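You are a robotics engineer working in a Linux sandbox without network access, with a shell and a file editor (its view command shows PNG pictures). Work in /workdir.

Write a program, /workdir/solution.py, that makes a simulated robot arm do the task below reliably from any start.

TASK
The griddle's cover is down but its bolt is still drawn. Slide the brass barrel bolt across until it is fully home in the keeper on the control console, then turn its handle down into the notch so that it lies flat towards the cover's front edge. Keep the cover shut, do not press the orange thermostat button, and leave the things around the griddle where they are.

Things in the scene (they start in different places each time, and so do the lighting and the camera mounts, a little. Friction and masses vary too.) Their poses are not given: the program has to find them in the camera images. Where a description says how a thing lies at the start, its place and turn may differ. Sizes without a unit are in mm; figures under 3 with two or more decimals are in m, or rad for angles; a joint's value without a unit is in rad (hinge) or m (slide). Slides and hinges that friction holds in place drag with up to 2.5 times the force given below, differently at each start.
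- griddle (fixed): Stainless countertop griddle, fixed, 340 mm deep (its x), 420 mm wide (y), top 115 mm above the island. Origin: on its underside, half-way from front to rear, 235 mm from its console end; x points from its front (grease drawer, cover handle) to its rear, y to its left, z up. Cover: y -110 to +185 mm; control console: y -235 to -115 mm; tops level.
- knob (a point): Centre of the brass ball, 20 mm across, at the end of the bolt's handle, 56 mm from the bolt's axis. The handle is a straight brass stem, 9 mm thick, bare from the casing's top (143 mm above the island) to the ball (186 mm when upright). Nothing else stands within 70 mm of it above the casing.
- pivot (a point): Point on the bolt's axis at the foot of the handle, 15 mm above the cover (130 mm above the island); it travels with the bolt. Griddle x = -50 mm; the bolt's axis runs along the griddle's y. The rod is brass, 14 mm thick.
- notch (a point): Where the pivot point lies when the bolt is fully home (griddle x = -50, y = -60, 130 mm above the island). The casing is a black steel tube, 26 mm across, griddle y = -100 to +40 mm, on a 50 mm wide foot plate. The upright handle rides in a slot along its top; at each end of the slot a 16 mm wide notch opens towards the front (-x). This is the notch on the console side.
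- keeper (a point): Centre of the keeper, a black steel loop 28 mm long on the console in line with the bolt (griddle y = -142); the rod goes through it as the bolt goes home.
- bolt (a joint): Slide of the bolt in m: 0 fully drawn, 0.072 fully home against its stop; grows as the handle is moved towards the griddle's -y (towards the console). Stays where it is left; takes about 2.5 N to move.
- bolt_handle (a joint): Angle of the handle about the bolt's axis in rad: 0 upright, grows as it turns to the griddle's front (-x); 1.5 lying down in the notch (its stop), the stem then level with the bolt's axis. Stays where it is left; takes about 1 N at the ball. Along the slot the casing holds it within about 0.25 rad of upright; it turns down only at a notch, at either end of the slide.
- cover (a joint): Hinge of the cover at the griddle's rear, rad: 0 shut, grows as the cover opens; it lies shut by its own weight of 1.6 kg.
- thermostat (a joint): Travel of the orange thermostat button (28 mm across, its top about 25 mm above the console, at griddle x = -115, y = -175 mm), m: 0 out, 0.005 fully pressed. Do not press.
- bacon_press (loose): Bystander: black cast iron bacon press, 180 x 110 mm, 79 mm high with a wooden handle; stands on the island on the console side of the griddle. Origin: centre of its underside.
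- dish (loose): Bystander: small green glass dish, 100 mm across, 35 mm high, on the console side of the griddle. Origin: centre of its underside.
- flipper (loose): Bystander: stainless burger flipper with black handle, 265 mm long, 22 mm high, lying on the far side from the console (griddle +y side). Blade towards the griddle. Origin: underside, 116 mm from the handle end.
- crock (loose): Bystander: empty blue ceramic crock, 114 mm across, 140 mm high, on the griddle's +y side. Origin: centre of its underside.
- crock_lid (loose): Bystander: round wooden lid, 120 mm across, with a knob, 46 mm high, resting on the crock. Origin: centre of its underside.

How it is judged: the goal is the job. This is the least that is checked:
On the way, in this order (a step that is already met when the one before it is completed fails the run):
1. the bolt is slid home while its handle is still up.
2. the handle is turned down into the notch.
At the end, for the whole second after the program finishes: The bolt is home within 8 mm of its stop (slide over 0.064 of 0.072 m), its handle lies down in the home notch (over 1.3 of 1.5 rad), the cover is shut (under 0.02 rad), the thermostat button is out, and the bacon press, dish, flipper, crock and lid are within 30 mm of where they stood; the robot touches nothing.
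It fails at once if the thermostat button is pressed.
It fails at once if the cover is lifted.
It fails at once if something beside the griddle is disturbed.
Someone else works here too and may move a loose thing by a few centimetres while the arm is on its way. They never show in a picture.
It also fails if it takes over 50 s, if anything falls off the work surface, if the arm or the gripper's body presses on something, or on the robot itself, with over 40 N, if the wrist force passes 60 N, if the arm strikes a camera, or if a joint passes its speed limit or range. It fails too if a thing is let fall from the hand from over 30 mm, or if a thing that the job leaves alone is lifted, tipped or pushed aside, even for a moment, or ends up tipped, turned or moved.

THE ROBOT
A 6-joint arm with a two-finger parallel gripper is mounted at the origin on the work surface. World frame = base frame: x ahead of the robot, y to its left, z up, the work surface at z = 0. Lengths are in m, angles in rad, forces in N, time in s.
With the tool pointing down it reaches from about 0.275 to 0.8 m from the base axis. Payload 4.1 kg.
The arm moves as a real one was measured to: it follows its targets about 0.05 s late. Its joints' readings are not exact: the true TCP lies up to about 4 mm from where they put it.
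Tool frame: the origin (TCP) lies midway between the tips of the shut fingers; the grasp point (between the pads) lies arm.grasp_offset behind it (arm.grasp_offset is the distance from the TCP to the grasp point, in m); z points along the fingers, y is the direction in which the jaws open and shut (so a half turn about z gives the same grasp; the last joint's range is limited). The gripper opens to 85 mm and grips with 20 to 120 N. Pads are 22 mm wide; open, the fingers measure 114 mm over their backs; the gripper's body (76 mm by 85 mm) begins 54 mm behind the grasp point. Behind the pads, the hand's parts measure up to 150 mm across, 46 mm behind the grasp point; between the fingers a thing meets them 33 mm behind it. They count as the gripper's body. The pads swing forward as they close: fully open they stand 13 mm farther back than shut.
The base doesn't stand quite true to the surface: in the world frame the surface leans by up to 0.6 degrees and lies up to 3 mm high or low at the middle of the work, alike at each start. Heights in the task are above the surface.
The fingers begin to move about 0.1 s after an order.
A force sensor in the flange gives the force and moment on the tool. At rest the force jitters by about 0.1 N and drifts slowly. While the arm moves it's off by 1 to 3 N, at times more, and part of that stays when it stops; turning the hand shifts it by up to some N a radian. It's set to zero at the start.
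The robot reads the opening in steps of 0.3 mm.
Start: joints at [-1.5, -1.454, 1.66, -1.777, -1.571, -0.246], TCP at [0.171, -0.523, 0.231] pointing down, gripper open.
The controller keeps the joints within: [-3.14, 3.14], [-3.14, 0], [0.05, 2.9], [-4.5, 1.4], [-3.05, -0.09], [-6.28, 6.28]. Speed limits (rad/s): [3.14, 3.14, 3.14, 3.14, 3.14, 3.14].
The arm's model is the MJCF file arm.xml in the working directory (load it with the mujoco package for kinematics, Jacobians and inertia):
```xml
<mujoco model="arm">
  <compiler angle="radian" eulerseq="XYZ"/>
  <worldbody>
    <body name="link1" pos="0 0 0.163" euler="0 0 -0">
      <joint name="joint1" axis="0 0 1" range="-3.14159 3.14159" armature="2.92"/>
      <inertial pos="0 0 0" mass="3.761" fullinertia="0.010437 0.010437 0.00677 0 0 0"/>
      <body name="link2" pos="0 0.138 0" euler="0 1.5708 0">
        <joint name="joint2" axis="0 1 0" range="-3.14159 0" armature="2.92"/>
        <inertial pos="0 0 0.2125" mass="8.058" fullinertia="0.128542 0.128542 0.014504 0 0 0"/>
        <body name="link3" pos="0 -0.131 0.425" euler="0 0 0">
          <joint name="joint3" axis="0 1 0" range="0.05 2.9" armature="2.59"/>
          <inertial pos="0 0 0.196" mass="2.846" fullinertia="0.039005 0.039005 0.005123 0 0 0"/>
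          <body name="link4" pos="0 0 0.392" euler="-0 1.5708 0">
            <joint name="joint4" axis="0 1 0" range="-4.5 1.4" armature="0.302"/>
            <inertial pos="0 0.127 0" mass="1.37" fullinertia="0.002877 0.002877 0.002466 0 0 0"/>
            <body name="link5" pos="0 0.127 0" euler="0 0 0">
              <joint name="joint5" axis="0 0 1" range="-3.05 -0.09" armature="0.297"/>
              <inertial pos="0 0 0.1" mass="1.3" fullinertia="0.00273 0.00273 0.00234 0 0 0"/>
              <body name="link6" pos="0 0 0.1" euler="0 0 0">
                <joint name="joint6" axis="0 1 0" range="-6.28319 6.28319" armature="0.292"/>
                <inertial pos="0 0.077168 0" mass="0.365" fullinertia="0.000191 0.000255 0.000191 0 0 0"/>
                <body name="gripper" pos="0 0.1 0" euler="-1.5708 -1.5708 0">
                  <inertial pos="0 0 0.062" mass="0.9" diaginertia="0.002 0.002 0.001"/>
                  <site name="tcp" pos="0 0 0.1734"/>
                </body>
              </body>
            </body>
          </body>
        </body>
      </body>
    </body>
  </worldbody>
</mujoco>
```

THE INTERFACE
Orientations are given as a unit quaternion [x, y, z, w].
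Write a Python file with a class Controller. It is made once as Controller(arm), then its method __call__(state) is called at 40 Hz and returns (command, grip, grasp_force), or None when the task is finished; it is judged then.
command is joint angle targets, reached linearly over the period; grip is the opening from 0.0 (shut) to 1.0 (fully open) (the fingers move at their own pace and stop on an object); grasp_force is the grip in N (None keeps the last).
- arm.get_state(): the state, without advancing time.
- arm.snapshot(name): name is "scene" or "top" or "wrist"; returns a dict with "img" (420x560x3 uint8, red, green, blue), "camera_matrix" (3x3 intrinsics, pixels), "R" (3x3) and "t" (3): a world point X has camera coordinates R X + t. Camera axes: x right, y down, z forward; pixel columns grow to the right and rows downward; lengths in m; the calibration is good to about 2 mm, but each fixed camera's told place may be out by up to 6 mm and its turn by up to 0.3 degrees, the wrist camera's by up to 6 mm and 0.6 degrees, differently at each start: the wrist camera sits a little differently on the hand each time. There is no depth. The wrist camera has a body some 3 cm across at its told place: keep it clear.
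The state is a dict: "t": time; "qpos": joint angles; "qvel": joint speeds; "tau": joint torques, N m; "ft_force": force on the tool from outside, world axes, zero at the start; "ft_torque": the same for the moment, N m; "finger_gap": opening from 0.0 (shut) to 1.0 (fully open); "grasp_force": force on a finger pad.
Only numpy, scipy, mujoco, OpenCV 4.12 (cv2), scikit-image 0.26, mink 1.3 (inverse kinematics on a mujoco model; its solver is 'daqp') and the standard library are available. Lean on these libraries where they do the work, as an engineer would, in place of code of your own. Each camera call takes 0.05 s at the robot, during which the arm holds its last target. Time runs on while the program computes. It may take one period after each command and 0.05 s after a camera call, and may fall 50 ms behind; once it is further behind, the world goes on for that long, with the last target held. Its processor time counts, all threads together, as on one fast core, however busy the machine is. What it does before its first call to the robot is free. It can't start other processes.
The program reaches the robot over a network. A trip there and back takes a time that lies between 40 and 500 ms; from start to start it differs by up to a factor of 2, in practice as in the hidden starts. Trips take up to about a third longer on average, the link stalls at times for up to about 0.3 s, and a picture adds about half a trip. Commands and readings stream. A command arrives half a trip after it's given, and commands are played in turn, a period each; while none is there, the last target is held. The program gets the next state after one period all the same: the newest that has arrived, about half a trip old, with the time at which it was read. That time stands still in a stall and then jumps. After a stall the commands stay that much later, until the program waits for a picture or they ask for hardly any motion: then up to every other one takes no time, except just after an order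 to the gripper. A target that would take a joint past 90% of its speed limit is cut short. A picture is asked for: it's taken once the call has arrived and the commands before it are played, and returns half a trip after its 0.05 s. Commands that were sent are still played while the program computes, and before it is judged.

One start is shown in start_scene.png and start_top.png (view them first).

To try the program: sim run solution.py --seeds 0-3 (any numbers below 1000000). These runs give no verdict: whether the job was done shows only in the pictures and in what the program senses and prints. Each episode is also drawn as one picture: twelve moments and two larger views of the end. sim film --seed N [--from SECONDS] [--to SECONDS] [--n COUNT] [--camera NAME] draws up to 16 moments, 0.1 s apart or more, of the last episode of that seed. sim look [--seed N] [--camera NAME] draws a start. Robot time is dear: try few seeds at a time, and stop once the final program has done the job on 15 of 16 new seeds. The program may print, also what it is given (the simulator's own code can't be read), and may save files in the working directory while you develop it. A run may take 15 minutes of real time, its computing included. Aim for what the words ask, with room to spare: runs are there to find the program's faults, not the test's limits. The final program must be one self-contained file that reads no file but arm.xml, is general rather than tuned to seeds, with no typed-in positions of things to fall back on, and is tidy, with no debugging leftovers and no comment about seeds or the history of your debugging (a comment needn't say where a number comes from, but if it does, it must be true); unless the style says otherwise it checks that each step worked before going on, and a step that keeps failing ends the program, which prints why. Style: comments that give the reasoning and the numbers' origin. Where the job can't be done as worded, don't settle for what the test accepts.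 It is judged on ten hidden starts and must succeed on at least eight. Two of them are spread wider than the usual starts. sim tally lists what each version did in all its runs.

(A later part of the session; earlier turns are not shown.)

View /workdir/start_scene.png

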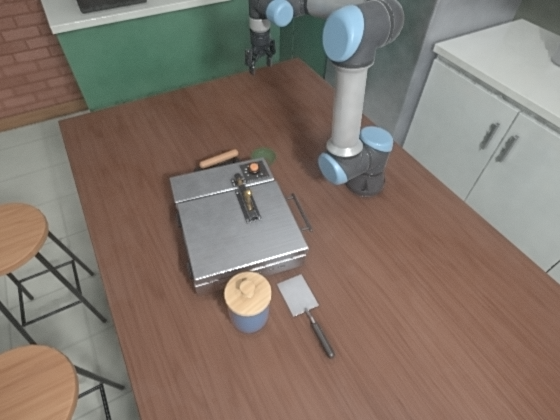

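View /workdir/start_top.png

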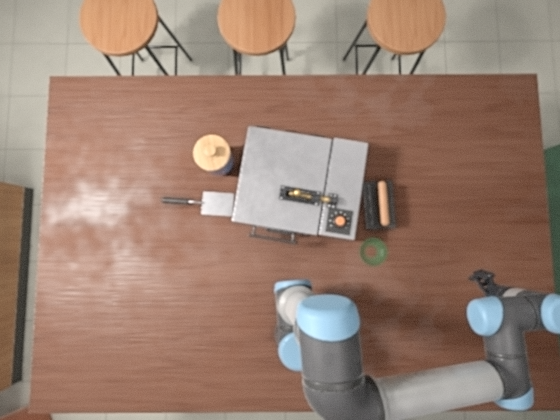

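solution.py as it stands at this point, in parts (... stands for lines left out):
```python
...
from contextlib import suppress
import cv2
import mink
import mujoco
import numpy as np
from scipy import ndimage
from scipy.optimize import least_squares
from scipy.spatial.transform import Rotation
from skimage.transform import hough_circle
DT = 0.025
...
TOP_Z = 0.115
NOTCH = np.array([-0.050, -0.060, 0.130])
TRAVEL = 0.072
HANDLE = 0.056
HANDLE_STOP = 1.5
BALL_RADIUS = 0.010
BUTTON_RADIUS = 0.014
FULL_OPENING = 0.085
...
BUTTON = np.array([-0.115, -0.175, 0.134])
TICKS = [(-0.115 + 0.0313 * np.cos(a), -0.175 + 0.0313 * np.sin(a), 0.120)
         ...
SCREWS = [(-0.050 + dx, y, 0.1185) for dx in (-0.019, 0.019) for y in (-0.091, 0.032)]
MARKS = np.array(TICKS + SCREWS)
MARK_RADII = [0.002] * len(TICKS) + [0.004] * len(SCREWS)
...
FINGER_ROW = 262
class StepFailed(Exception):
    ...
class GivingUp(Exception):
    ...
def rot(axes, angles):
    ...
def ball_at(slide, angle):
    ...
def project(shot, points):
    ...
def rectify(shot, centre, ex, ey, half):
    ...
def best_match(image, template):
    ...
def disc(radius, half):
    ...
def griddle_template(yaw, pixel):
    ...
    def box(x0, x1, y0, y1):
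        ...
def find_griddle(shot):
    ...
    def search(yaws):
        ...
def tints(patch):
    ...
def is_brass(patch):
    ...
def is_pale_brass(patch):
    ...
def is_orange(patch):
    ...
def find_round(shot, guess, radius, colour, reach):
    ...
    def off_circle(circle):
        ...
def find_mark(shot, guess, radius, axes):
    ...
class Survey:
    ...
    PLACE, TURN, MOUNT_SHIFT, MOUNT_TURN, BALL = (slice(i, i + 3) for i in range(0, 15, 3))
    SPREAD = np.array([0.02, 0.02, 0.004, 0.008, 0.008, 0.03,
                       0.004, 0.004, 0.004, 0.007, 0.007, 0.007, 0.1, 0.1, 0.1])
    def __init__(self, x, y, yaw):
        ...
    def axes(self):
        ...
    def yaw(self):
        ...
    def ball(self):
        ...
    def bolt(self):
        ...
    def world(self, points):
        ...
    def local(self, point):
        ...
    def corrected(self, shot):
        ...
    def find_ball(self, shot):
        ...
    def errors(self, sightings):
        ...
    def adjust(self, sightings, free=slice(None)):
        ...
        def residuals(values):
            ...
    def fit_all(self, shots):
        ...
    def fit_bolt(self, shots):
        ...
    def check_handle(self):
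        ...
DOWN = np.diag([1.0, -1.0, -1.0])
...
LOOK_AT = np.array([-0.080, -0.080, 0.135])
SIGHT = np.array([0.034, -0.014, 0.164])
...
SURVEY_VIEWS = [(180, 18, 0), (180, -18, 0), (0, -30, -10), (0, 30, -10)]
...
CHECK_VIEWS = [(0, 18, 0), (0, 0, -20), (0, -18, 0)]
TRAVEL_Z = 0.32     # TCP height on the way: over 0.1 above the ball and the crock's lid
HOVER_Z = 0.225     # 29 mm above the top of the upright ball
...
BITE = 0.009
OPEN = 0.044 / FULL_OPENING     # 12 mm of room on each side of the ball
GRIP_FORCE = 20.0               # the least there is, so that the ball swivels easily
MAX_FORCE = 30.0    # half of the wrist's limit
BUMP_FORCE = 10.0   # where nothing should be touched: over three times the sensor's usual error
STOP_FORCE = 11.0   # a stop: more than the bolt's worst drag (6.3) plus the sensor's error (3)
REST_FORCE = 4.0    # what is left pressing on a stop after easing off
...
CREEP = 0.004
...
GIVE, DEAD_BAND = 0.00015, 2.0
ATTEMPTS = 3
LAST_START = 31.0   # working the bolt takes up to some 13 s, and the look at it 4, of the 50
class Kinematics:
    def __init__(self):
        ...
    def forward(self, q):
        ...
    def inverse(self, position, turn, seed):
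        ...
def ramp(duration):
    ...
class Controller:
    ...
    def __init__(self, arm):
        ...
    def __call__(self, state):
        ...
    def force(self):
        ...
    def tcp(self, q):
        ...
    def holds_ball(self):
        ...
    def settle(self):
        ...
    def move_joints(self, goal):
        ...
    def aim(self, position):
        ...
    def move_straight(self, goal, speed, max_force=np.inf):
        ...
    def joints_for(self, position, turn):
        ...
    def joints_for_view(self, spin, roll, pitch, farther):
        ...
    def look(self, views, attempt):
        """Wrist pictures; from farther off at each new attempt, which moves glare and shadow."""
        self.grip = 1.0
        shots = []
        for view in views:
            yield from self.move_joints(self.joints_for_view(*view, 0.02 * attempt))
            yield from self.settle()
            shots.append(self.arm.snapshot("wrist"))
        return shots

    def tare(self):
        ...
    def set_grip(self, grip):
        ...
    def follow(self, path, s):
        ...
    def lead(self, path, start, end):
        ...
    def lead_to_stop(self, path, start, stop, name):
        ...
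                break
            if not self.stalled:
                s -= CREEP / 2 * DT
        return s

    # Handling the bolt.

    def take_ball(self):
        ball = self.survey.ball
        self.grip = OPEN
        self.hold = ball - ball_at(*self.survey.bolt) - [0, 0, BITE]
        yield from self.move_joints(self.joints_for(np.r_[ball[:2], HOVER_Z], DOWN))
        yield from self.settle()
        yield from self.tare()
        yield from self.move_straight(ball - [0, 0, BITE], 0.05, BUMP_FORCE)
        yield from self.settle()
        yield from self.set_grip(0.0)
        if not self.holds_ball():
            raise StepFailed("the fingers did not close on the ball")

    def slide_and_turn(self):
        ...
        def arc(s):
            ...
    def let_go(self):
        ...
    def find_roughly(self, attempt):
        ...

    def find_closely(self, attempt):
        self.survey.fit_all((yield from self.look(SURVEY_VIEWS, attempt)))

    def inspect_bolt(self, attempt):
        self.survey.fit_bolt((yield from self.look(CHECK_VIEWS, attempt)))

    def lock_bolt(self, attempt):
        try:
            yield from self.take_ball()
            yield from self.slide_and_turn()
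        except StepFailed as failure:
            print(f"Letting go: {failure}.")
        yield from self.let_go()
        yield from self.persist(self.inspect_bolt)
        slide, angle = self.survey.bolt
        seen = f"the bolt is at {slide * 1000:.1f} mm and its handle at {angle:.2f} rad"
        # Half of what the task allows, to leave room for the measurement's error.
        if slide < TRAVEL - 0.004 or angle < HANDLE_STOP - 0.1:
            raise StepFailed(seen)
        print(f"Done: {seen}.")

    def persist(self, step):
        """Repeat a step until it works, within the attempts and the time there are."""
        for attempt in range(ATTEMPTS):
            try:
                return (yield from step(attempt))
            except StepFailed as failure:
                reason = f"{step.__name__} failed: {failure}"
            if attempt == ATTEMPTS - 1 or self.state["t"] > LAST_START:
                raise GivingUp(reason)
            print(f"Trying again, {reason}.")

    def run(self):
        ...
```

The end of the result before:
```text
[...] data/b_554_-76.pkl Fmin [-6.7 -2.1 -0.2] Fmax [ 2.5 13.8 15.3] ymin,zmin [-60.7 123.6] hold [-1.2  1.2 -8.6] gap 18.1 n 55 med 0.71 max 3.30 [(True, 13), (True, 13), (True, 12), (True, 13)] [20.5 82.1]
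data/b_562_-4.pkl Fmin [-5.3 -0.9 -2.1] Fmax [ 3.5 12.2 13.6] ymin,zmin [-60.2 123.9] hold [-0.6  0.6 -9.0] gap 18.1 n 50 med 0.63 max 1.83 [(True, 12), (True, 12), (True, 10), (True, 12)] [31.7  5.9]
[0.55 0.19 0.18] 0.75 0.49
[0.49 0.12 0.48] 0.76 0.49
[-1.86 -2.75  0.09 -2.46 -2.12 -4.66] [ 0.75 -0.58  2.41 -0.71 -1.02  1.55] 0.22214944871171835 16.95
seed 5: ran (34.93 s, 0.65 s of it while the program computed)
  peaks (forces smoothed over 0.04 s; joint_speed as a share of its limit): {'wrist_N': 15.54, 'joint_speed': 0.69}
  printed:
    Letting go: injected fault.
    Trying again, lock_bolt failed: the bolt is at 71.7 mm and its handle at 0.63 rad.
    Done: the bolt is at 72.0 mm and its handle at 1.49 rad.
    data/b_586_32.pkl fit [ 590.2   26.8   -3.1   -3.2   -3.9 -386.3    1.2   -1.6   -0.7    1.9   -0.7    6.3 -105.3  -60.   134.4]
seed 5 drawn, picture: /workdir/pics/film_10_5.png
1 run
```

```bash
cd /workdir; python3 - <<'E'
s=open('dev/b_ctl.py').read()
a=s.index("    def take_ball"); b=s.index("        yield from self.settle()\n        yield from self.set_grip(0.0)")
s=s[:a]+'''    def hover(self):
        self.grip = OPEN
        yield from self.move_joints(self.joints_for(np.r_[self.survey.ball[:2], HOVER_Z], DOWN))
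        yield from self.settle()
        yield from self.tare()

    def take_ball(self):
        grasp = self.survey.ball - [0, 0, BITE]
        self.hold = grasp - ball_at(*self.survey.bolt)
        yield from self.move_straight(grasp, 0.05, BUMP_FORCE)
'''+s[b:]
s=s.replace('''    def lock_bolt(self, attempt):
        try:''','''    def lock_bolt(self, attempt):
        yield from self.hover()
        try:''')
s=s.replace('''        """Repeat a step until it works, within the attempts and the time there are."""''','''        """Repeat a step, which is told the attempt's number, while attempts and time last."""''')
open('dev/b_ctl.py','w').write(s)
E
cat dev/a_head.py dev/b_ctl.py > solution.py; cat solution.py; python3 -m pyflakes solution.py; awk 'length>105' solution.py
```

```text
"""Shoot the griddle's barrel bolt home and turn its handle down into the notch.

1. The top camera gives the griddle's pose to about a centimetre.
2. The wrist camera looks at the bolt from several sides. One fit over these
   pictures gives the griddle's pose, the bolt's state and the camera's own
   mounting error.
3. The hand, pointing down, pinches the ball with its jaws along the bolt's axis.
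   So the slide is a push with a pad's face, and in the turn the ball swivels
   between the pads while the hand stays upright, clear of cover and button.
4. Both strokes end on their stop by feel; the wrist camera checks the result.

Lengths are in m, angles in rad, forces in N. Points on the griddle are in its frame.
"""
from contextlib import suppress

import cv2
import mink
import mujoco
import numpy as np
from scipy import ndimage
from scipy.optimize import least_squares
from scipy.spatial.transform import Rotation
from skimage.transform import hough_circle

DT = 0.025

# From the task's description.
TOP_Z = 0.115
NOTCH = np.array([-0.050, -0.060, 0.130])
TRAVEL = 0.072
HANDLE = 0.056
HANDLE_STOP = 1.5
BALL_RADIUS = 0.010
BUTTON_RADIUS = 0.014
FULL_OPENING = 0.085

# Measured in wrist pictures: the middle of the button's orange part, and the small
# bright marks (the dial's nine ticks and the four screws of the casing's foot plate).
BUTTON = np.array([-0.115, -0.175, 0.134])
TICKS = [(-0.115 + 0.0313 * np.cos(a), -0.175 + 0.0313 * np.sin(a), 0.120)
         for a in 0.55 * np.arange(-4, 5)]
SCREWS = [(-0.050 + dx, y, 0.1185) for dx in (-0.019, 0.019) for y in (-0.091, 0.032)]
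MARKS = np.array(TICKS + SCREWS)
MARK_RADII = [0.002] * len(TICKS) + [0.004] * len(SCREWS)

# The fingers fill the wrist picture from about row 275 down.
FINGER_ROW = 262


class StepFailed(Exception):
    """A step did not work; the message says why."""


class GivingUp(Exception):
    """A step keeps failing, which ends the program."""


def rot(axes, angles):
    return Rotation.from_euler(axes, angles).as_matrix()


def ball_at(slide, angle):
    """The ball's centre for a state of the bolt."""
    return NOTCH + [-HANDLE * np.sin(angle), TRAVEL - slide, HANDLE * np.cos(angle)]


# ---------------------------------------------------------------- vision

def project(shot, points):
    uvw = (points @ shot["R"].T + shot["t"]) @ shot["camera_matrix"].T
    return uvw[..., :2] / uvw[..., 2:]


def rectify(shot, centre, ex, ey, half):
    """The picture as it falls on a plane: (2 half + 1)^2 pixels around centre, one
    step of ex per column and one of ey per row."""
    corner = centre - half * (ex + ey)
    plane = shot["R"] @ np.column_stack([ex, ey, corner])
    plane[:, 2] += shot["t"]
    return cv2.warpPerspective(shot["img"], shot["camera_matrix"] @ plane, (2 * half + 1,) * 2,
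                               flags=cv2.WARP_INVERSE_MAP | cv2.INTER_LINEAR).astype(np.float32)


def best_match(image, template):
    """Score of the best match, and its (column, row) offset from the image's middle."""
    scores = cv2.matchTemplate(image, template, cv2.TM_CCOEFF_NORMED)
    _, score, _, place = cv2.minMaxLoc(scores)
    return score, np.array(place) - (np.array(scores.shape[::-1]) - 1) / 2


def disc(radius, half):
    """A bright disc on a dark square, sizes in pixels."""
    u = np.arange(-half, half + 1)
    return np.clip(radius + 0.5 - np.hypot(*np.meshgrid(u, u)), 0, 1).astype(np.float32)


def griddle_template(yaw, pixel):
    """The griddle from above, about its origin: bright steel with dark fittings."""
    half = round(0.30 / pixel)      # holds the farthest corner, 0.29 from the origin
    u, v = np.meshgrid(*[np.arange(-half, half + 1) * pixel] * 2)
    x, y = np.cos(yaw) * u + np.sin(yaw) * v, np.cos(yaw) * v - np.sin(yaw) * u

    def box(x0, x1, y0, y1):
        inside = np.minimum.reduce([x - x0, x1 - x, y - y0, y1 - y])
        return np.clip(inside / pixel + 0.5, 0, 1)

    seam = box(-0.170, 0.170, -0.115, -0.110)
    casing = box(-0.075, -0.025, -0.100, 0.040)
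    keeper = box(-0.075, -0.025, -0.156, -0.128)
    dial = box(-0.157, -0.073, -0.217, -0.133)
    dark = np.maximum.reduce([seam, casing, keeper, dial])
    # The fittings count double, as only they tell the front from the rear.
    return (box(-0.170, 0.170, -0.235, 0.185) - 2 * dark).astype(np.float32)


def find_griddle(shot):
    """Rough (x, y, yaw) of the griddle in the top picture, searched over the whole
    area in front of the robot and over every turn."""
    pixel, middle = 0.004, np.array([0.55, 0.0, TOP_Z])
    plan = rectify(shot, middle, *pixel * np.eye(3)[:2], 180)
    steel = plan.min(axis=2)        # steel is bright in all three colours, wood is not

    def search(yaws):
        return max(((*best_match(steel, griddle_template(yaw, pixel)), yaw) for yaw in yaws),
                   key=lambda match: match[0])

    yaw = search(np.radians(np.arange(-180, 180, 5)))[2]
    score, offset, yaw = search(yaw + np.radians(np.arange(-3, 3.1, 0.5)))
    if score < 0.55:                # true matches scored 0.7 to 0.8
        raise StepFailed(f"the top picture shows no griddle (match {score:.2f})")
    return np.r_[middle[:2] + offset * pixel, yaw]


def tints(patch):
    """How yellow and how red each pixel is, whatever its brightness. Most of a patch
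    is grey steel, so taking off the median takes off the colour of the light."""
    red, green, blue = cv2.split(cv2.GaussianBlur(patch, (0, 0), 1.0))
    brightness = (red + green + blue) / 3 + 10
    return [tint - np.median(tint) for tint in ((green - blue) / brightness, (red - green) / brightness)]


def is_brass(patch):
    yellow, red = tints(patch)
    return (yellow > 0.17) & (yellow > 0.65 * red)


def is_pale_brass(patch):
    """Brass as it looks through the veil of glare from the cover."""
    yellow, red = tints(patch)
    return (yellow > 0.07) & (yellow > 0.65 * red)


def is_orange(patch):
    yellow, red = tints(patch)
    return (red > 0.35) & (red > yellow) & (yellow > 0.15)


def find_round(shot, guess, radius, colour, reach):
    """A round thing of that colour within reach of the guess: the share of its outline
    that is a circle, and the pixel of its centre; (0, None) if there is none. A centroid
    would not do, as the ball merges with the stem and the rod."""
    pixel = 0.0004
    # A plane square to the line of sight shows a ball as a true circle.
    sight = guess + shot["R"].T @ shot["t"]
    ex = np.cross(shot["R"][1], sight)
    ey = np.cross(sight, ex)
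    ex, ey = (pixel * e / np.linalg.norm(e) for e in (ex, ey))
    half, r = round((reach + radius) / pixel), radius / pixel
    mask = ndimage.binary_fill_holes(colour(rectify(shot, guess, ex, ey, half)))  # highlights
    depth = cv2.distanceTransform(mask.astype(np.uint8), cv2.DIST_L2, cv2.DIST_MASK_PRECISE)
    outline = mask & (depth < 2)
    # Only circles that are filled with the colour count; the 14 mm rod is too thin for that.
    radii = np.arange(round(0.85 * r), round(1.3 * r))
    votes = hough_circle(outline, radii) * (depth > 0.9 * radii[:, None, None])
    if votes.max() < 0.3:
        return 0, None
    size, row, column = np.unravel_index(votes.argmax(), votes.shape)
    points = np.argwhere(outline)[:, ::-1]

    def off_circle(circle):
        return np.linalg.norm(points - circle[:2], axis=1) - circle[2]

    circle = np.array([column, row, radii[size]], float)
    points = points[np.abs(off_circle(circle)) < 4]
    fit = least_squares(off_circle, circle, loss="cauchy").x
    found = project(shot, guess + (fit[0] - half) * ex + (fit[1] - half) * ey)
    return (votes.max(), found) if found[1] < FINGER_ROW else (0, None)


def find_mark(shot, guess, radius, axes):
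    """Pixel of a small bright mark within 5 mm of the guess, or None."""
    column, row = project(shot, guess)
    if not (15 < column < shot["img"].shape[1] - 15 and 15 < row < FINGER_ROW):
        return None
    pixel, reach = 0.00025, 20
    ex, ey = pixel * axes[:, 0], pixel * axes[:, 1]
    half = round((radius + 0.002) / pixel)
    grey = rectify(shot, guess, ex, ey, half + reach).mean(axis=2)
    # Blurred by 1 mm, a dial tick passes for a small disc.
    score, offset = best_match(*(cv2.GaussianBlur(a, (0, 0), 0.001 / pixel)
                                 for a in (grey, disc(radius / pixel, half))))
    if score < 0.78 or np.abs(offset).max() == reach:
        return None
    return project(shot, guess + offset[0] * ex + offset[1] * ey)


class Survey:
    """What the wrist pictures say of the griddle, the bolt and the camera's mount."""

    # The unknowns, and how far each may be from its first guess. The mount's spread
    # and the surface's lean and height follow the bounds in the task.
    PLACE, TURN, MOUNT_SHIFT, MOUNT_TURN, BALL = (slice(i, i + 3) for i in range(0, 15, 3))
    SPREAD = np.array([0.02, 0.02, 0.004, 0.008, 0.008, 0.03,
                       0.004, 0.004, 0.004, 0.007, 0.007, 0.007, 0.1, 0.1, 0.1])

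    def __init__(self, x, y, yaw):
        self.guess = np.r_[x, y, 0, 0, 0, yaw, np.zeros(6), ball_at(TRAVEL / 2, 0)]
        self.x = self.guess.copy()

    @property
    def axes(self):
        return rot("xyz", self.x[self.TURN])

    @property
    def yaw(self):
        return self.x[self.TURN][2]

    @property
    def ball(self):
        return self.x[self.BALL]

    @property
    def bolt(self):
        """The bolt's slide and its handle's angle."""
        x, y, z = self.ball - NOTCH
        return TRAVEL - y, np.arctan2(-x, z)

    def world(self, points):
        return points @ self.axes.T + self.x[self.PLACE]

    def local(self, point):
        return (point - self.x[self.PLACE]) @ self.axes

    def corrected(self, shot):
        turn = rot("xyz", self.x[self.MOUNT_TURN])
        return dict(shot, R=turn @ shot["R"], t=turn @ shot["t"] + self.x[self.MOUNT_SHIFT])

    def find_ball(self, shot):
        """The ball's pixel or None. Its size in the picture depends on the handle's angle, so
        three are tried; 65 mm of reach cover half the slide and the rough pose's error."""
        for colour in (is_brass, is_pale_brass):
            finds = [find_round(self.corrected(shot), self.world(ball_at(TRAVEL / 2, angle)),
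                                BALL_RADIUS, colour, 0.065)
                     for angle in np.linspace(0, HANDLE_STOP, 3)]
            _, pixel = max(finds, key=lambda find: find[0])
            if pixel is not None:
                break
        return pixel

    def errors(self, sightings):
        """Pixel errors. A sighting is (shot, ball's pixel or None, fixed points, their pixels)."""
        errors = []
        for shot, ball, points, pixels in sightings:
            if ball is not None:
                points, pixels = [*points, self.ball], [*pixels, ball]
            if points:
                errors.append(project(self.corrected(shot), self.world(np.array(points))) - pixels)
        return np.concatenate(errors)

    def adjust(self, sightings, free=slice(None)):
        """Fit the free unknowns; returns the size of each remaining pixel error."""
        def residuals(values):
            self.x[free] = values
            return np.r_[self.errors(sightings).ravel(), (self.x - self.guess) / self.SPREAD]

        self.x[free] = least_squares(residuals, self.x[free].copy(), loss="soft_l1",
                                     x_scale=self.SPREAD[free], ftol=1e-5, max_nfev=40).x
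        return np.linalg.norm(self.errors(sightings), axis=1)

    def fit_all(self, shots):
        """Ball and button, which can't be mistaken, fix the pose to a millimetre or two.
        That tells the look-alike marks apart, and they sharpen it."""
        self.x = self.guess.copy()
        sightings = []
        for shot in shots:
            _, button = find_round(shot, self.world(BUTTON), BUTTON_RADIUS, is_orange, 0.04)
            fixed = ([], []) if button is None else ([BUTTON], [button])
            sightings.append((shot, self.find_ball(shot), *fixed))
        balls = sum(s[1] is not None for s in sightings)
        if balls < 3 or not any(s[2] for s in sightings):
            raise StepFailed("too few wrist pictures show the ball and the button")
        self.adjust(sightings)
        for shot, _, points, pixels in sightings:
            for mark, radius in zip(MARKS, MARK_RADII):
                pixel = find_mark(self.corrected(shot), self.world(mark), radius, self.axes)
                if pixel is not None:
                    points.append(mark)
                    pixels.append(pixel)
        errors = self.adjust(sightings)
        if len(errors) < 15 or np.median(errors) > 2.0:     # sound fits: 50 points, 0.7 pixels
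            raise StepFailed(f"the wrist pictures disagree ({len(errors)} points, "
                             f"median error {np.median(errors):.1f} pixels)")
        self.check_handle()

    def fit_bolt(self, shots):
        """Measure the bolt's state anew; griddle and mount are known by now."""
        sightings = [(shot, self.find_ball(shot), [], []) for shot in shots]
        if sum(s[1] is not None for s in sightings) < 2:
            raise StepFailed("too few wrist pictures show the ball")
        if self.adjust(sightings, self.BALL).max() > 5:
            raise StepFailed("the wrist pictures disagree on where the ball is")
        self.check_handle()

    def check_handle(self):
        """The fit is not told the handle's length, so that makes a test of it."""
        length = np.linalg.norm((self.ball - NOTCH)[[0, 2]])
        if abs(length - HANDLE) > 0.004:
            raise StepFailed(f"the ball seems to be {length * 1000:.0f} mm from the bolt's axis")


# ---------------------------------------------------------------- motion

# The hand's turn in the griddle's frame: pointing down, jaws along the bolt, camera at the rear.
DOWN = np.diag([1.0, -1.0, -1.0])

# Every wrist view aims at the same point between casing and dial. SIGHT is where that point
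# is to lie in the tool's frame: by the told mount, 0.31 from the camera and in the middle
# of the part of the picture that the fingers leave free.
LOOK_AT = np.array([-0.080, -0.080, 0.135])
SIGHT = np.array([0.034, -0.014, 0.164])
# Views as the hand's (spin, roll, pitch) in degrees. The half turn shows up the mount's sideways
# error, and the tilts its error along the fingers, which otherwise passes for the griddle's height.
SURVEY_VIEWS = [(180, 18, 0), (180, -18, 0), (0, -30, -10), (0, 30, -10)]
# Any two of these triangulate the ball, so one may be lost to glare.
CHECK_VIEWS = [(0, 18, 0), (0, 0, -20), (0, -18, 0)]

TRAVEL_Z = 0.32     # TCP height on the way: over 0.1 above the ball and the crock's lid
HOVER_Z = 0.225     # 29 mm above the top of the upright ball
# The fingertips reach this far past the ball's centre. With the handle down that centre
# is 19 mm above the cover: half goes to the hold, half to the tips' clearance.
BITE = 0.009
OPEN = 0.044 / FULL_OPENING     # 12 mm of room on each side of the ball
GRIP_FORCE = 20.0               # the least there is, so that the ball swivels easily

MAX_FORCE = 30.0    # half of the wrist's limit
BUMP_FORCE = 10.0   # where nothing should be touched: over three times the sensor's usual error
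STOP_FORCE = 11.0   # a stop: more than the bolt's worst drag (6.3) plus the sensor's error (3)
REST_FORCE = 4.0    # what is left pressing on a stop after easing off
# Stops were measured to give by about 1 mm per 7 N, and the force is known about 0.2 s
# late. So at this speed it overshoots by some 6 N.
CREEP = 0.004
# Across its path the hand gives way at this speed per newton, beyond the sensor's error.
# With that stiffness and delay the loop's gain is 0.2, so it does not ring.
GIVE, DEAD_BAND = 0.00015, 2.0

ATTEMPTS = 3
LAST_START = 31.0   # working the bolt takes up to some 13 s, and the look at it 4, of the 50


class Kinematics:
    def __init__(self):
        self.configuration = mink.Configuration(mujoco.MjModel.from_xml_path("arm.xml"))
        self.task = mink.FrameTask("tcp", "site", position_cost=1.0, orientation_cost=0.3)

    def forward(self, q):
        self.configuration.update(q)
        pose = self.configuration.get_transform_frame_to_world("tcp", "site")
        return pose.translation(), pose.rotation().as_matrix()

    def inverse(self, position, turn, seed):
        self.configuration.update(seed)
        self.task.set_target(mink.SE3.from_rotation_and_translation(mink.SO3.from_matrix(turn), position))
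        for _ in range(60):
            step = mink.solve_ik(self.configuration, [self.task], 1.0, "daqp", damping=1e-6)
            size = np.abs(step).max()
            # Short steps keep the solution on the seed's branch.
            self.configuration.integrate_inplace(step, 0.3 / max(size, 0.3))
            if size < 1e-4:
                break
        if np.linalg.norm(self.task.compute_error(self.configuration)) > 1e-3:
            raise StepFailed(f"the arm can't reach {position.round(3)}")
        return self.configuration.q


def ramp(duration):
    """Progress from 0 to 1 with the least jerk, one value per period. Its peak rate is
    1.875 times its mean."""
    u = np.linspace(0, 1, max(round(duration / DT), 4) + 1)[1:]
    return u ** 3 * (10 - 15 * u + 6 * u ** 2)


class Controller:
    """The job is written as a generator that yields once per control period."""

    def __init__(self, arm):
        self.arm = arm
        self.kinematics = Kinematics()
        self.job = self.run()
        self.state = self.target = self.survey = None
        self.stalled = False
        self.grip = 1.0
        self.force_zero = np.zeros(3)
        self.hold = np.zeros(3)     # from the ball's centre to the TCP

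    def __call__(self, state):
        if self.state is None:
            self.target = np.array(state["qpos"])
        else:
            self.stalled = state["t"] <= self.state["t"]
        self.state = state
        try:
            next(self.job)
        except StopIteration:
            return None
        return self.target, self.grip, GRIP_FORCE

    # What the arm senses; vectors are in the griddle's frame.

    def force(self):
        return (self.state["ft_force"] - self.force_zero) @ self.survey.axes

    def tcp(self, q):
        return self.survey.local(self.kinematics.forward(q)[0])

    def holds_ball(self):
        """On the 20 mm ball the opening reads about 18 mm, on the stem it would be half that."""
        return abs(self.state["finger_gap"] * FULL_OPENING - 2 * BALL_RADIUS) < 0.005

    # Free moves.

    def settle(self):
        """Wait until the readings show the arm at its target, whatever the link's delay."""
        for _ in range(round(1.0 / DT)):
            yield
            if (np.abs(self.state["qpos"] - self.target).max() < 5e-4
                    and np.abs(self.state["qvel"]).max() < 0.02):
                return

    def move_joints(self, goal):
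        """Peaks at 2.2 rad/s, 70 % of the limit; the heavy first three joints at 1.3."""
        start = self.target
        change = goal - start
        for u in ramp(max(0.8, 1.875 * np.max(np.abs(change) / [1.3, 1.3, 1.3, 2.2, 2.2, 2.2]))):
            self.target = start + u * change
            yield

    def aim(self, position):
        self.target = self.kinematics.inverse(self.survey.world(position),
                                              self.survey.axes @ DOWN, self.target)

    def move_straight(self, goal, speed, max_force=np.inf):
        start = self.tcp(self.target)
        for u in ramp(max(0.5, np.linalg.norm(goal - start) / speed)):
            if np.linalg.norm(self.force()) > max_force:
                raise StepFailed("the fingers ran into something")
            self.aim(start + u * (goal - start))
            yield

    def joints_for(self, position, turn):
        """Joint angles for a pose of the hand in the griddle's frame."""
        position, turn = self.survey.world(position), self.survey.axes @ turn
        # Seed: elbow up, hand down, the shoulder's side offset allowed for. The last joint
        # follows from the hand's heading; its wrap lies away from both spins of the views.
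        base = np.arctan2(position[1], position[0]) - 0.25
        last = (base - np.arctan2(turn[1, 0], turn[0, 0]) + 4.7) % (2 * np.pi) - 4.7
        return self.kinematics.inverse(position, turn, np.array([base, -1.5, 1.6, -1.67, -1.57, last]))

    def joints_for_view(self, spin, roll, pitch, farther):
        """Tilting outwards can take the wrist out of reach; then less tilt has to do."""
        for share in (1.0, 0.6, 0.3, 0.0):
            turn = rot("zxy", np.radians([spin, share * roll, share * pitch])) @ DOWN
            with suppress(StepFailed):
                return self.joints_for(LOOK_AT - turn @ (SIGHT + [0, 0, farther]), turn)
        raise StepFailed("the griddle is out of reach")

    def look(self, views, attempt):
        """Wrist pictures; from farther off at each new attempt, which moves glare and shadow."""
        self.grip = 1.0
        shots = []
        for view in views:
            yield from self.move_joints(self.joints_for_view(*view, 0.02 * attempt))
            yield from self.settle()
            shots.append(self.arm.snapshot("wrist"))
        return shots

    def tare(self):
        """Zero the force with the hand at rest and in the turn in which it will work."""
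        readings = []
        for _ in range(8):
            readings.append(self.state["ft_force"])
            yield
        self.force_zero = np.mean(readings, axis=0)

    def set_grip(self, grip):
        """Order the fingers and wait until they have moved and stopped."""
        self.grip = grip
        gaps = {}
        for _ in range(round(2.0 / DT)):
            yield
            now = self.state["t"]
            gaps[now] = self.state["finger_gap"]
            recent = [gap for t, gap in gaps.items() if t > now - 0.15]
            if len(recent) > 3 and np.ptp(recent) < 0.005 and np.ptp(list(gaps.values())) > 0.05:
                return

    # Moves with the ball in the hand.

    def follow(self, path, s):
        """One period of leading the ball to path(s). Returns the force against the motion.

        Arm and bolt are both stiff, so a millimetre of error across the path would pull
        on the cover, which only its weight keeps shut. The hand gives way to such forces.
        """
        force = self.force()
        if np.linalg.norm(force) > MAX_FORCE:
            raise StepFailed(f"the bolt jammed (force {force.round()} N)")
        if not self.holds_ball():
            raise StepFailed("the ball slipped from the fingers")
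        ahead = path(s + 1e-4) - path(s)
        ahead /= np.linalg.norm(ahead)
        across = force - (force @ ahead) * ahead
        size = np.linalg.norm(across)
        if size > DEAD_BAND:
            self.hold += GIVE * DT * across * (1 - DEAD_BAND / size)
        self.aim(path(s) + self.hold)
        yield
        return -force @ ahead

    def lead(self, path, start, end):
        """Lead the ball along the path, whose parameter is its length, at a mean 30 mm/s."""
        for u in ramp(max(0.3, abs(end - start) / 0.03)):
            yield from self.follow(path, start + u * (end - start))

    def lead_to_stop(self, path, start, stop, name):
        """Lead the ball to just short of where the stop should be, creep on until it is felt,
        and ease off. Returns where the ball is along the path."""
        s = max(start, stop - 0.003)    # the survey is good to about 1 mm
        yield from self.lead(path, start, s)
        while (yield from self.follow(path, s)) < STOP_FORCE:
            if s > stop + 0.007:
                raise StepFailed(f"the {name}'s stop was not felt")
            if not self.stalled:        # never creep blind
                s += CREEP * DT
        for _ in range(round(1.0 / DT)):
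            if (yield from self.follow(path, s)) < REST_FORCE:
                break
            if not self.stalled:
                s -= CREEP / 2 * DT
        return s

    # Handling the bolt.

    def hover(self):
        self.grip = OPEN
        yield from self.move_joints(self.joints_for(np.r_[self.survey.ball[:2], HOVER_Z], DOWN))
        yield from self.settle()
        yield from self.tare()

    def take_ball(self):
        grasp = self.survey.ball - [0, 0, BITE]
        self.hold = grasp - ball_at(*self.survey.bolt)
        yield from self.move_straight(grasp, 0.05, BUMP_FORCE)
        yield from self.settle()
        yield from self.set_grip(0.0)
        if not self.holds_ball():
            raise StepFailed("the fingers did not close on the ball")

    def slide_and_turn(self):
        slide, angle = self.survey.bolt

        def arc(s):
            return ball_at(slide, s / HANDLE)

        # The slot holds the handle within 0.25 rad. If it is down further than that at the
        # home end, it is in the right notch already and only needs turning.
        if angle < 0.3 or slide < TRAVEL - 0.004:
            yield from self.lead(arc, angle * HANDLE, 0.0)
            angle = 0.0
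            slide = yield from self.lead_to_stop(lambda s: ball_at(s, 0.0), slide, TRAVEL, "bolt")
        yield from self.lead_to_stop(arc, angle * HANDLE, HANDLE_STOP * HANDLE, "handle")

    def let_go(self):
        if self.grip < OPEN:
            yield from self.set_grip(OPEN)
        yield from self.move_straight(np.r_[self.tcp(self.target)[:2], HOVER_Z], 0.1)

    # The steps of the job. Each checks its result, and raises StepFailed if it is wrong.

    def find_roughly(self, attempt):
        """Done where the arm starts, out of the top camera's way; then up to travel height."""
        self.survey = Survey(*find_griddle(self.arm.snapshot("top")))
        position, turn = self.kinematics.forward(self.target)
        position[2] = max(position[2], TRAVEL_Z)
        yield from self.move_joints(self.kinematics.inverse(position, turn, self.target))

    def find_closely(self, attempt):
        self.survey.fit_all((yield from self.look(SURVEY_VIEWS, attempt)))

    def inspect_bolt(self, attempt):
        self.survey.fit_bolt((yield from self.look(CHECK_VIEWS, attempt)))

    def lock_bolt(self, attempt):
        yield from self.hover()
        try:
            yield from self.take_ball()
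            yield from self.slide_and_turn()
        except StepFailed as failure:
            print(f"Letting go: {failure}.")
        yield from self.let_go()
        yield from self.persist(self.inspect_bolt)
        slide, angle = self.survey.bolt
        seen = f"the bolt is at {slide * 1000:.1f} mm and its handle at {angle:.2f} rad"
        # Half of what the task allows, to leave room for the measurement's error.
        if slide < TRAVEL - 0.004 or angle < HANDLE_STOP - 0.1:
            raise StepFailed(seen)
        print(f"Done: {seen}.")

    def persist(self, step):
        """Repeat a step, which is told the attempt's number, while attempts and time last."""
        for attempt in range(ATTEMPTS):
            try:
                return (yield from step(attempt))
            except StepFailed as failure:
                reason = f"{step.__name__} failed: {failure}"
            if attempt == ATTEMPTS - 1 or self.state["t"] > LAST_START:
                raise GivingUp(reason)
            print(f"Trying again, {reason}.")

    def run(self):
        try:
            for step in (self.find_roughly, self.find_closely, self.lock_bolt):
                yield from self.persist(step)
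        except GivingUp as reason:
            print(f"Giving up, {reason}.")
        self.task.set_target(mink.SE3.from_rotation_and_translation(mink.SO3.from_matrix(turn), position))
```

```bash
cd /workdir; python3 - <<'E'
s=open('solution.py').read()
s=s.replace('''    @property
    def yaw(self):
        return self.x[self.TURN][2]

''','')
s=s.replace('''        self.task.set_target(mink.SE3.from_rotation_and_translation(mink.SO3.from_matrix(turn), position))
''','''        goal = mink.SE3.from_rotation_and_translation(mink.SO3.from_matrix(turn), position)
        self.task.set_target(goal)
''')
s=s.replace('"""Shoot the griddle\'s','"""Slide the griddle\'s')
assert '.yaw' not in s
open('solution.py','w').write(s)
E
sim run solution.py --seeds 1000-1007
```

```text
seed 1000: ran (28.73 s, 0.58 s of it while the program computed)
  peaks (forces smoothed over 0.04 s; joint_speed as a share of its limit): {'wrist_N': 18.44, 'joint_speed': 0.69}
  printed:
    Done: the bolt is at 71.9 mm and its handle at 1.51 rad.
seed 1001: ran (28.08 s, 0.51 s of it while the program computed)
  peaks (forces smoothed over 0.04 s; joint_speed as a share of its limit): {'wrist_N': 15.8, 'joint_speed': 0.69}
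  printed:
    Done: the bolt is at 72.0 mm and its handle at 1.51 rad.
seed 1002: ran (27.47 s, 0.63 s of it while the program computed)
  peaks (forces smoothed over 0.04 s; joint_speed as a share of its limit): {'wrist_N': 16.64, 'joint_speed': 0.69}
  printed:
    Done: the bolt is at 71.9 mm and its handle at 1.52 rad.
seed 1003: ran (27.43 s, 0.56 s of it while the program computed)
  peaks (forces smoothed over 0.04 s; joint_speed as a share of its limit): {'wrist_N': 17.0, 'joint_speed': 0.69}
  printed:
    Done: the bolt is at 71.8 mm and its handle at 1.52 rad.
seed 1004: ran (28.14 s, 0.53 s of it while the program computed)
  peaks (forces smoothed over 0.04 s; joint_speed as a share of its limit): {'wrist_N': 16.49, 'joint_speed': 0.69}
  printed:
    Done: the bolt is at 72.0 mm and its handle at 1.52 rad.
seed 1005: ran (27.83 s, 0.47 s of it while the program computed)
  peaks (forces smoothed over 0.04 s; joint_speed as a share of its limit): {'wrist_N': 15.98, 'joint_speed': 0.69}
  printed:
    Done: the bolt is at 72.4 mm and its handle at 1.51 rad.
seed 1006: ran (27.9 s, 0.49 s of it while the program computed)
  peaks (forces smoothed over 0.04 s; joint_speed as a share of its limit): {'wrist_N': 16.68, 'joint_speed': 0.69}
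  printed:
    Done: the bolt is at 72.0 mm and its handle at 1.51 rad.
seed 1007: ran (28.78 s, 0.47 s of it while the program computed)
  peaks (forces smoothed over 0.04 s; joint_speed as a share of its limit): {'wrist_N': 16.6, 'joint_speed': 0.69}
  printed:
    Done: the bolt is at 72.2 mm and its handle at 1.50 rad.
seed 1000 drawn, picture: /workdir/pics/film_18_1000.png
seed 1001 drawn, picture: /workdir/pics/film_18_1001.png
seed 1002 drawn, picture: /workdir/pics/film_18_1002.png
seed 1003 drawn, picture: /workdir/pics/film_18_1003.png
seed 1004 drawn, picture: /workdir/pics/film_18_1004.png
seed 1005 drawn, picture: /workdir/pics/film_18_1005.png
seed 1006 drawn, picture: /workdir/pics/film_18_1006.png
seed 1007 drawn, picture: /workdir/pics/film_18_1007.png
8 run
```

```bash
cd /workdir; sim film --seed 1000 --from 12 --to 24 --n 12 --camera wrist; cp $(ls -t pics/*.png | head -1) m1.png; sim run solution.py --seeds 1008-1015 | grep -v drawn; python3 -c "
import cv2,glob,numpy as np
T=[]
for s in range(1000,1016):
    f=[f for f in glob.glob(f'pics/film_*_{s}.png') if cv2.imread(f).shape[:2]==cv2.imread('pics/film_18_1001.png').shape[:2]]
    im=cv2.imread(sorted(f)[0] if s!=1000 else 'pics/film_18_1000.png')
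    T.append(np.hstack([im[:225,:300],im[450:675,900:1200],cv2.resize(im[675:,:600],(300,225),interpolation=cv2.INTER_AREA)]))
cv2.imwrite('m0.png',np.vstack([np.hstack(T[i:i+2]) for i in range(0,16,2)]))
"; sim tally
```

View /workdir/m1.png

View /workdir/m0.png

```text
picture: /workdir/pics/part_0_1000.png
seed 1008: ran (28.88 s, 0.54 s of it while the program computed)
  peaks (forces smoothed over 0.04 s; joint_speed as a share of its limit): {'wrist_N': 17.36, 'joint_speed': 0.69}
  printed:
    Done: the bolt is at 72.0 mm and its handle at 1.50 rad.
seed 1009: ran (28.55 s, 0.51 s of it while the program computed)
  peaks (forces smoothed over 0.04 s; joint_speed as a share of its limit): {'wrist_N': 17.59, 'joint_speed': 0.69}
  printed:
    Done: the bolt is at 72.0 mm and its handle at 1.50 rad.
seed 1010: ran (27.69 s, 0.53 s of it while the program computed)
  peaks (forces smoothed over 0.04 s; joint_speed as a share of its limit): {'wrist_N': 16.35, 'joint_speed': 0.69}
  printed:
    Done: the bolt is at 71.9 mm and its handle at 1.52 rad.
seed 1011: ran (27.94 s, 0.51 s of it while the program computed)
  peaks (forces smoothed over 0.04 s; joint_speed as a share of its limit): {'wrist_N': 19.7, 'joint_speed': 0.69}
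  printed:
    Done: the bolt is at 71.8 mm and its handle at 1.49 rad.
seed 1012: ran (28.32 s, 0.58 s of it while the program computed)
  peaks (forces smoothed over 0.04 s; joint_speed as a share of its limit): {'wrist_N': 16.71, 'joint_speed': 0.69}
  printed:
    Done: the bolt is at 71.8 mm and its handle at 1.51 rad.
seed 1013: ran (27.85 s, 0.51 s of it while the program computed)
  peaks (forces smoothed over 0.04 s; joint_speed as a share of its limit): {'wrist_N': 16.21, 'joint_speed': 0.69}
  printed:
    Done: the bolt is at 72.1 mm and its handle at 1.51 rad.
seed 1014: ran (28.07 s, 0.47 s of it while the program computed)
  peaks (forces smoothed over 0.04 s; joint_speed as a share of its limit): {'wrist_N': 17.83, 'joint_speed': 0.69}
  printed:
    Done: the bolt is at 72.0 mm and its handle at 1.51 rad.
seed 1015: ran (27.74 s, 0.54 s of it while the program computed)
  peaks (forces smoothed over 0.04 s; joint_speed as a share of its limit): {'wrist_N': 16.08, 'joint_speed': 0.69}
  printed:
    Done: the bolt is at 71.9 mm and its handle at 1.51 rad.
8 run
version 1, dev/p0.py: 2 runs, on seeds 1-2; peak wrist force 0 N, highest fall 0 mm, largest shift of a thing to be left alone 0 mm
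version 2, dev/p1.py: 3 runs, on seeds 1-3; peak wrist force 1 N, highest fall 0 mm, largest shift of a thing to be left alone 0 mm
version 3, dev/p2.py: 1 runs, on seeds 1; peak wrist force 14 N, highest fall 0 mm, largest shift of a thing to be left alone 0 mm
version 4, dev/p2.py: 3 runs, on seeds 14,19,23; peak wrist force 17 N, highest fall 0 mm, largest shift of a thing to be left alone 0 mm
version 5, dev/p3.py: 1 runs, on seeds 5; peak wrist force 16 N, highest fall 0 mm, largest shift of a thing to be left alone 0 mm
version 6, solution.py as it stands: 16 runs, on seeds 1000-1015; peak wrist force 20 N, highest fall 0 mm, largest shift of a thing to be left alone 0 mm
```

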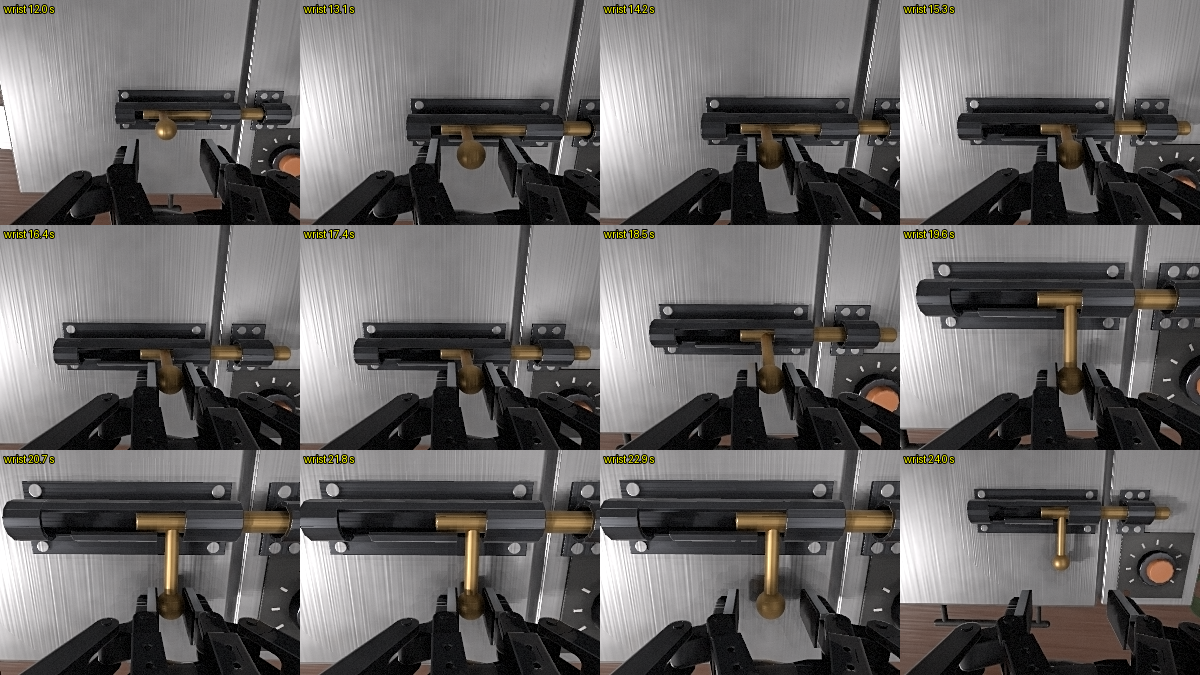

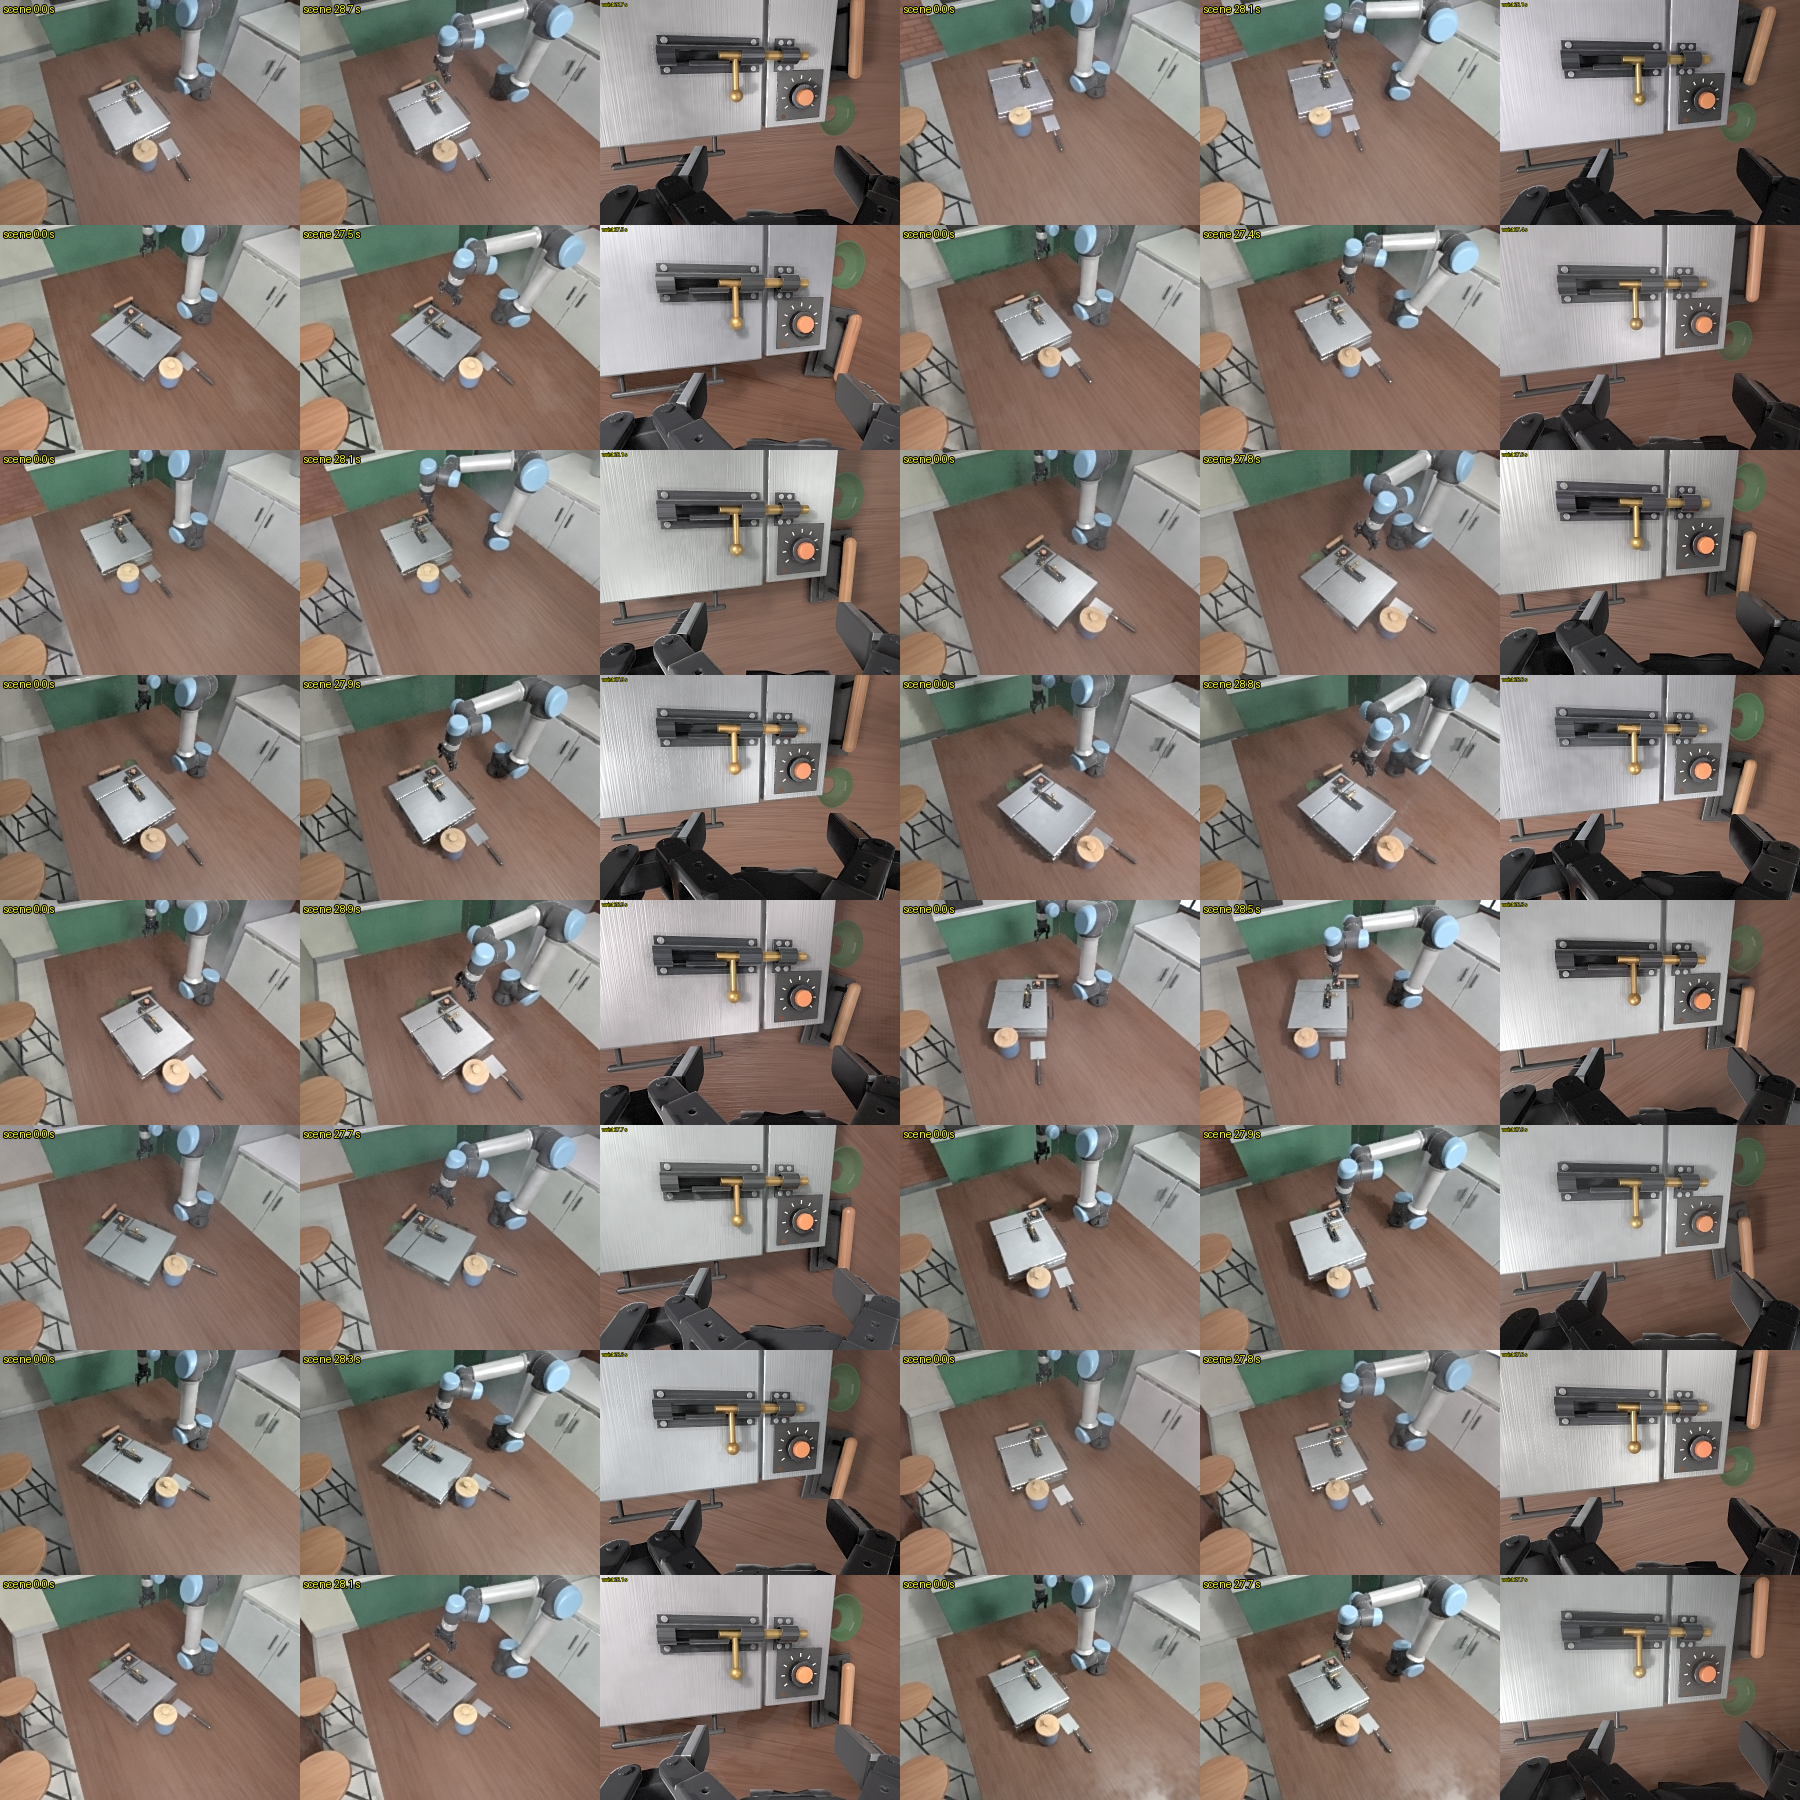

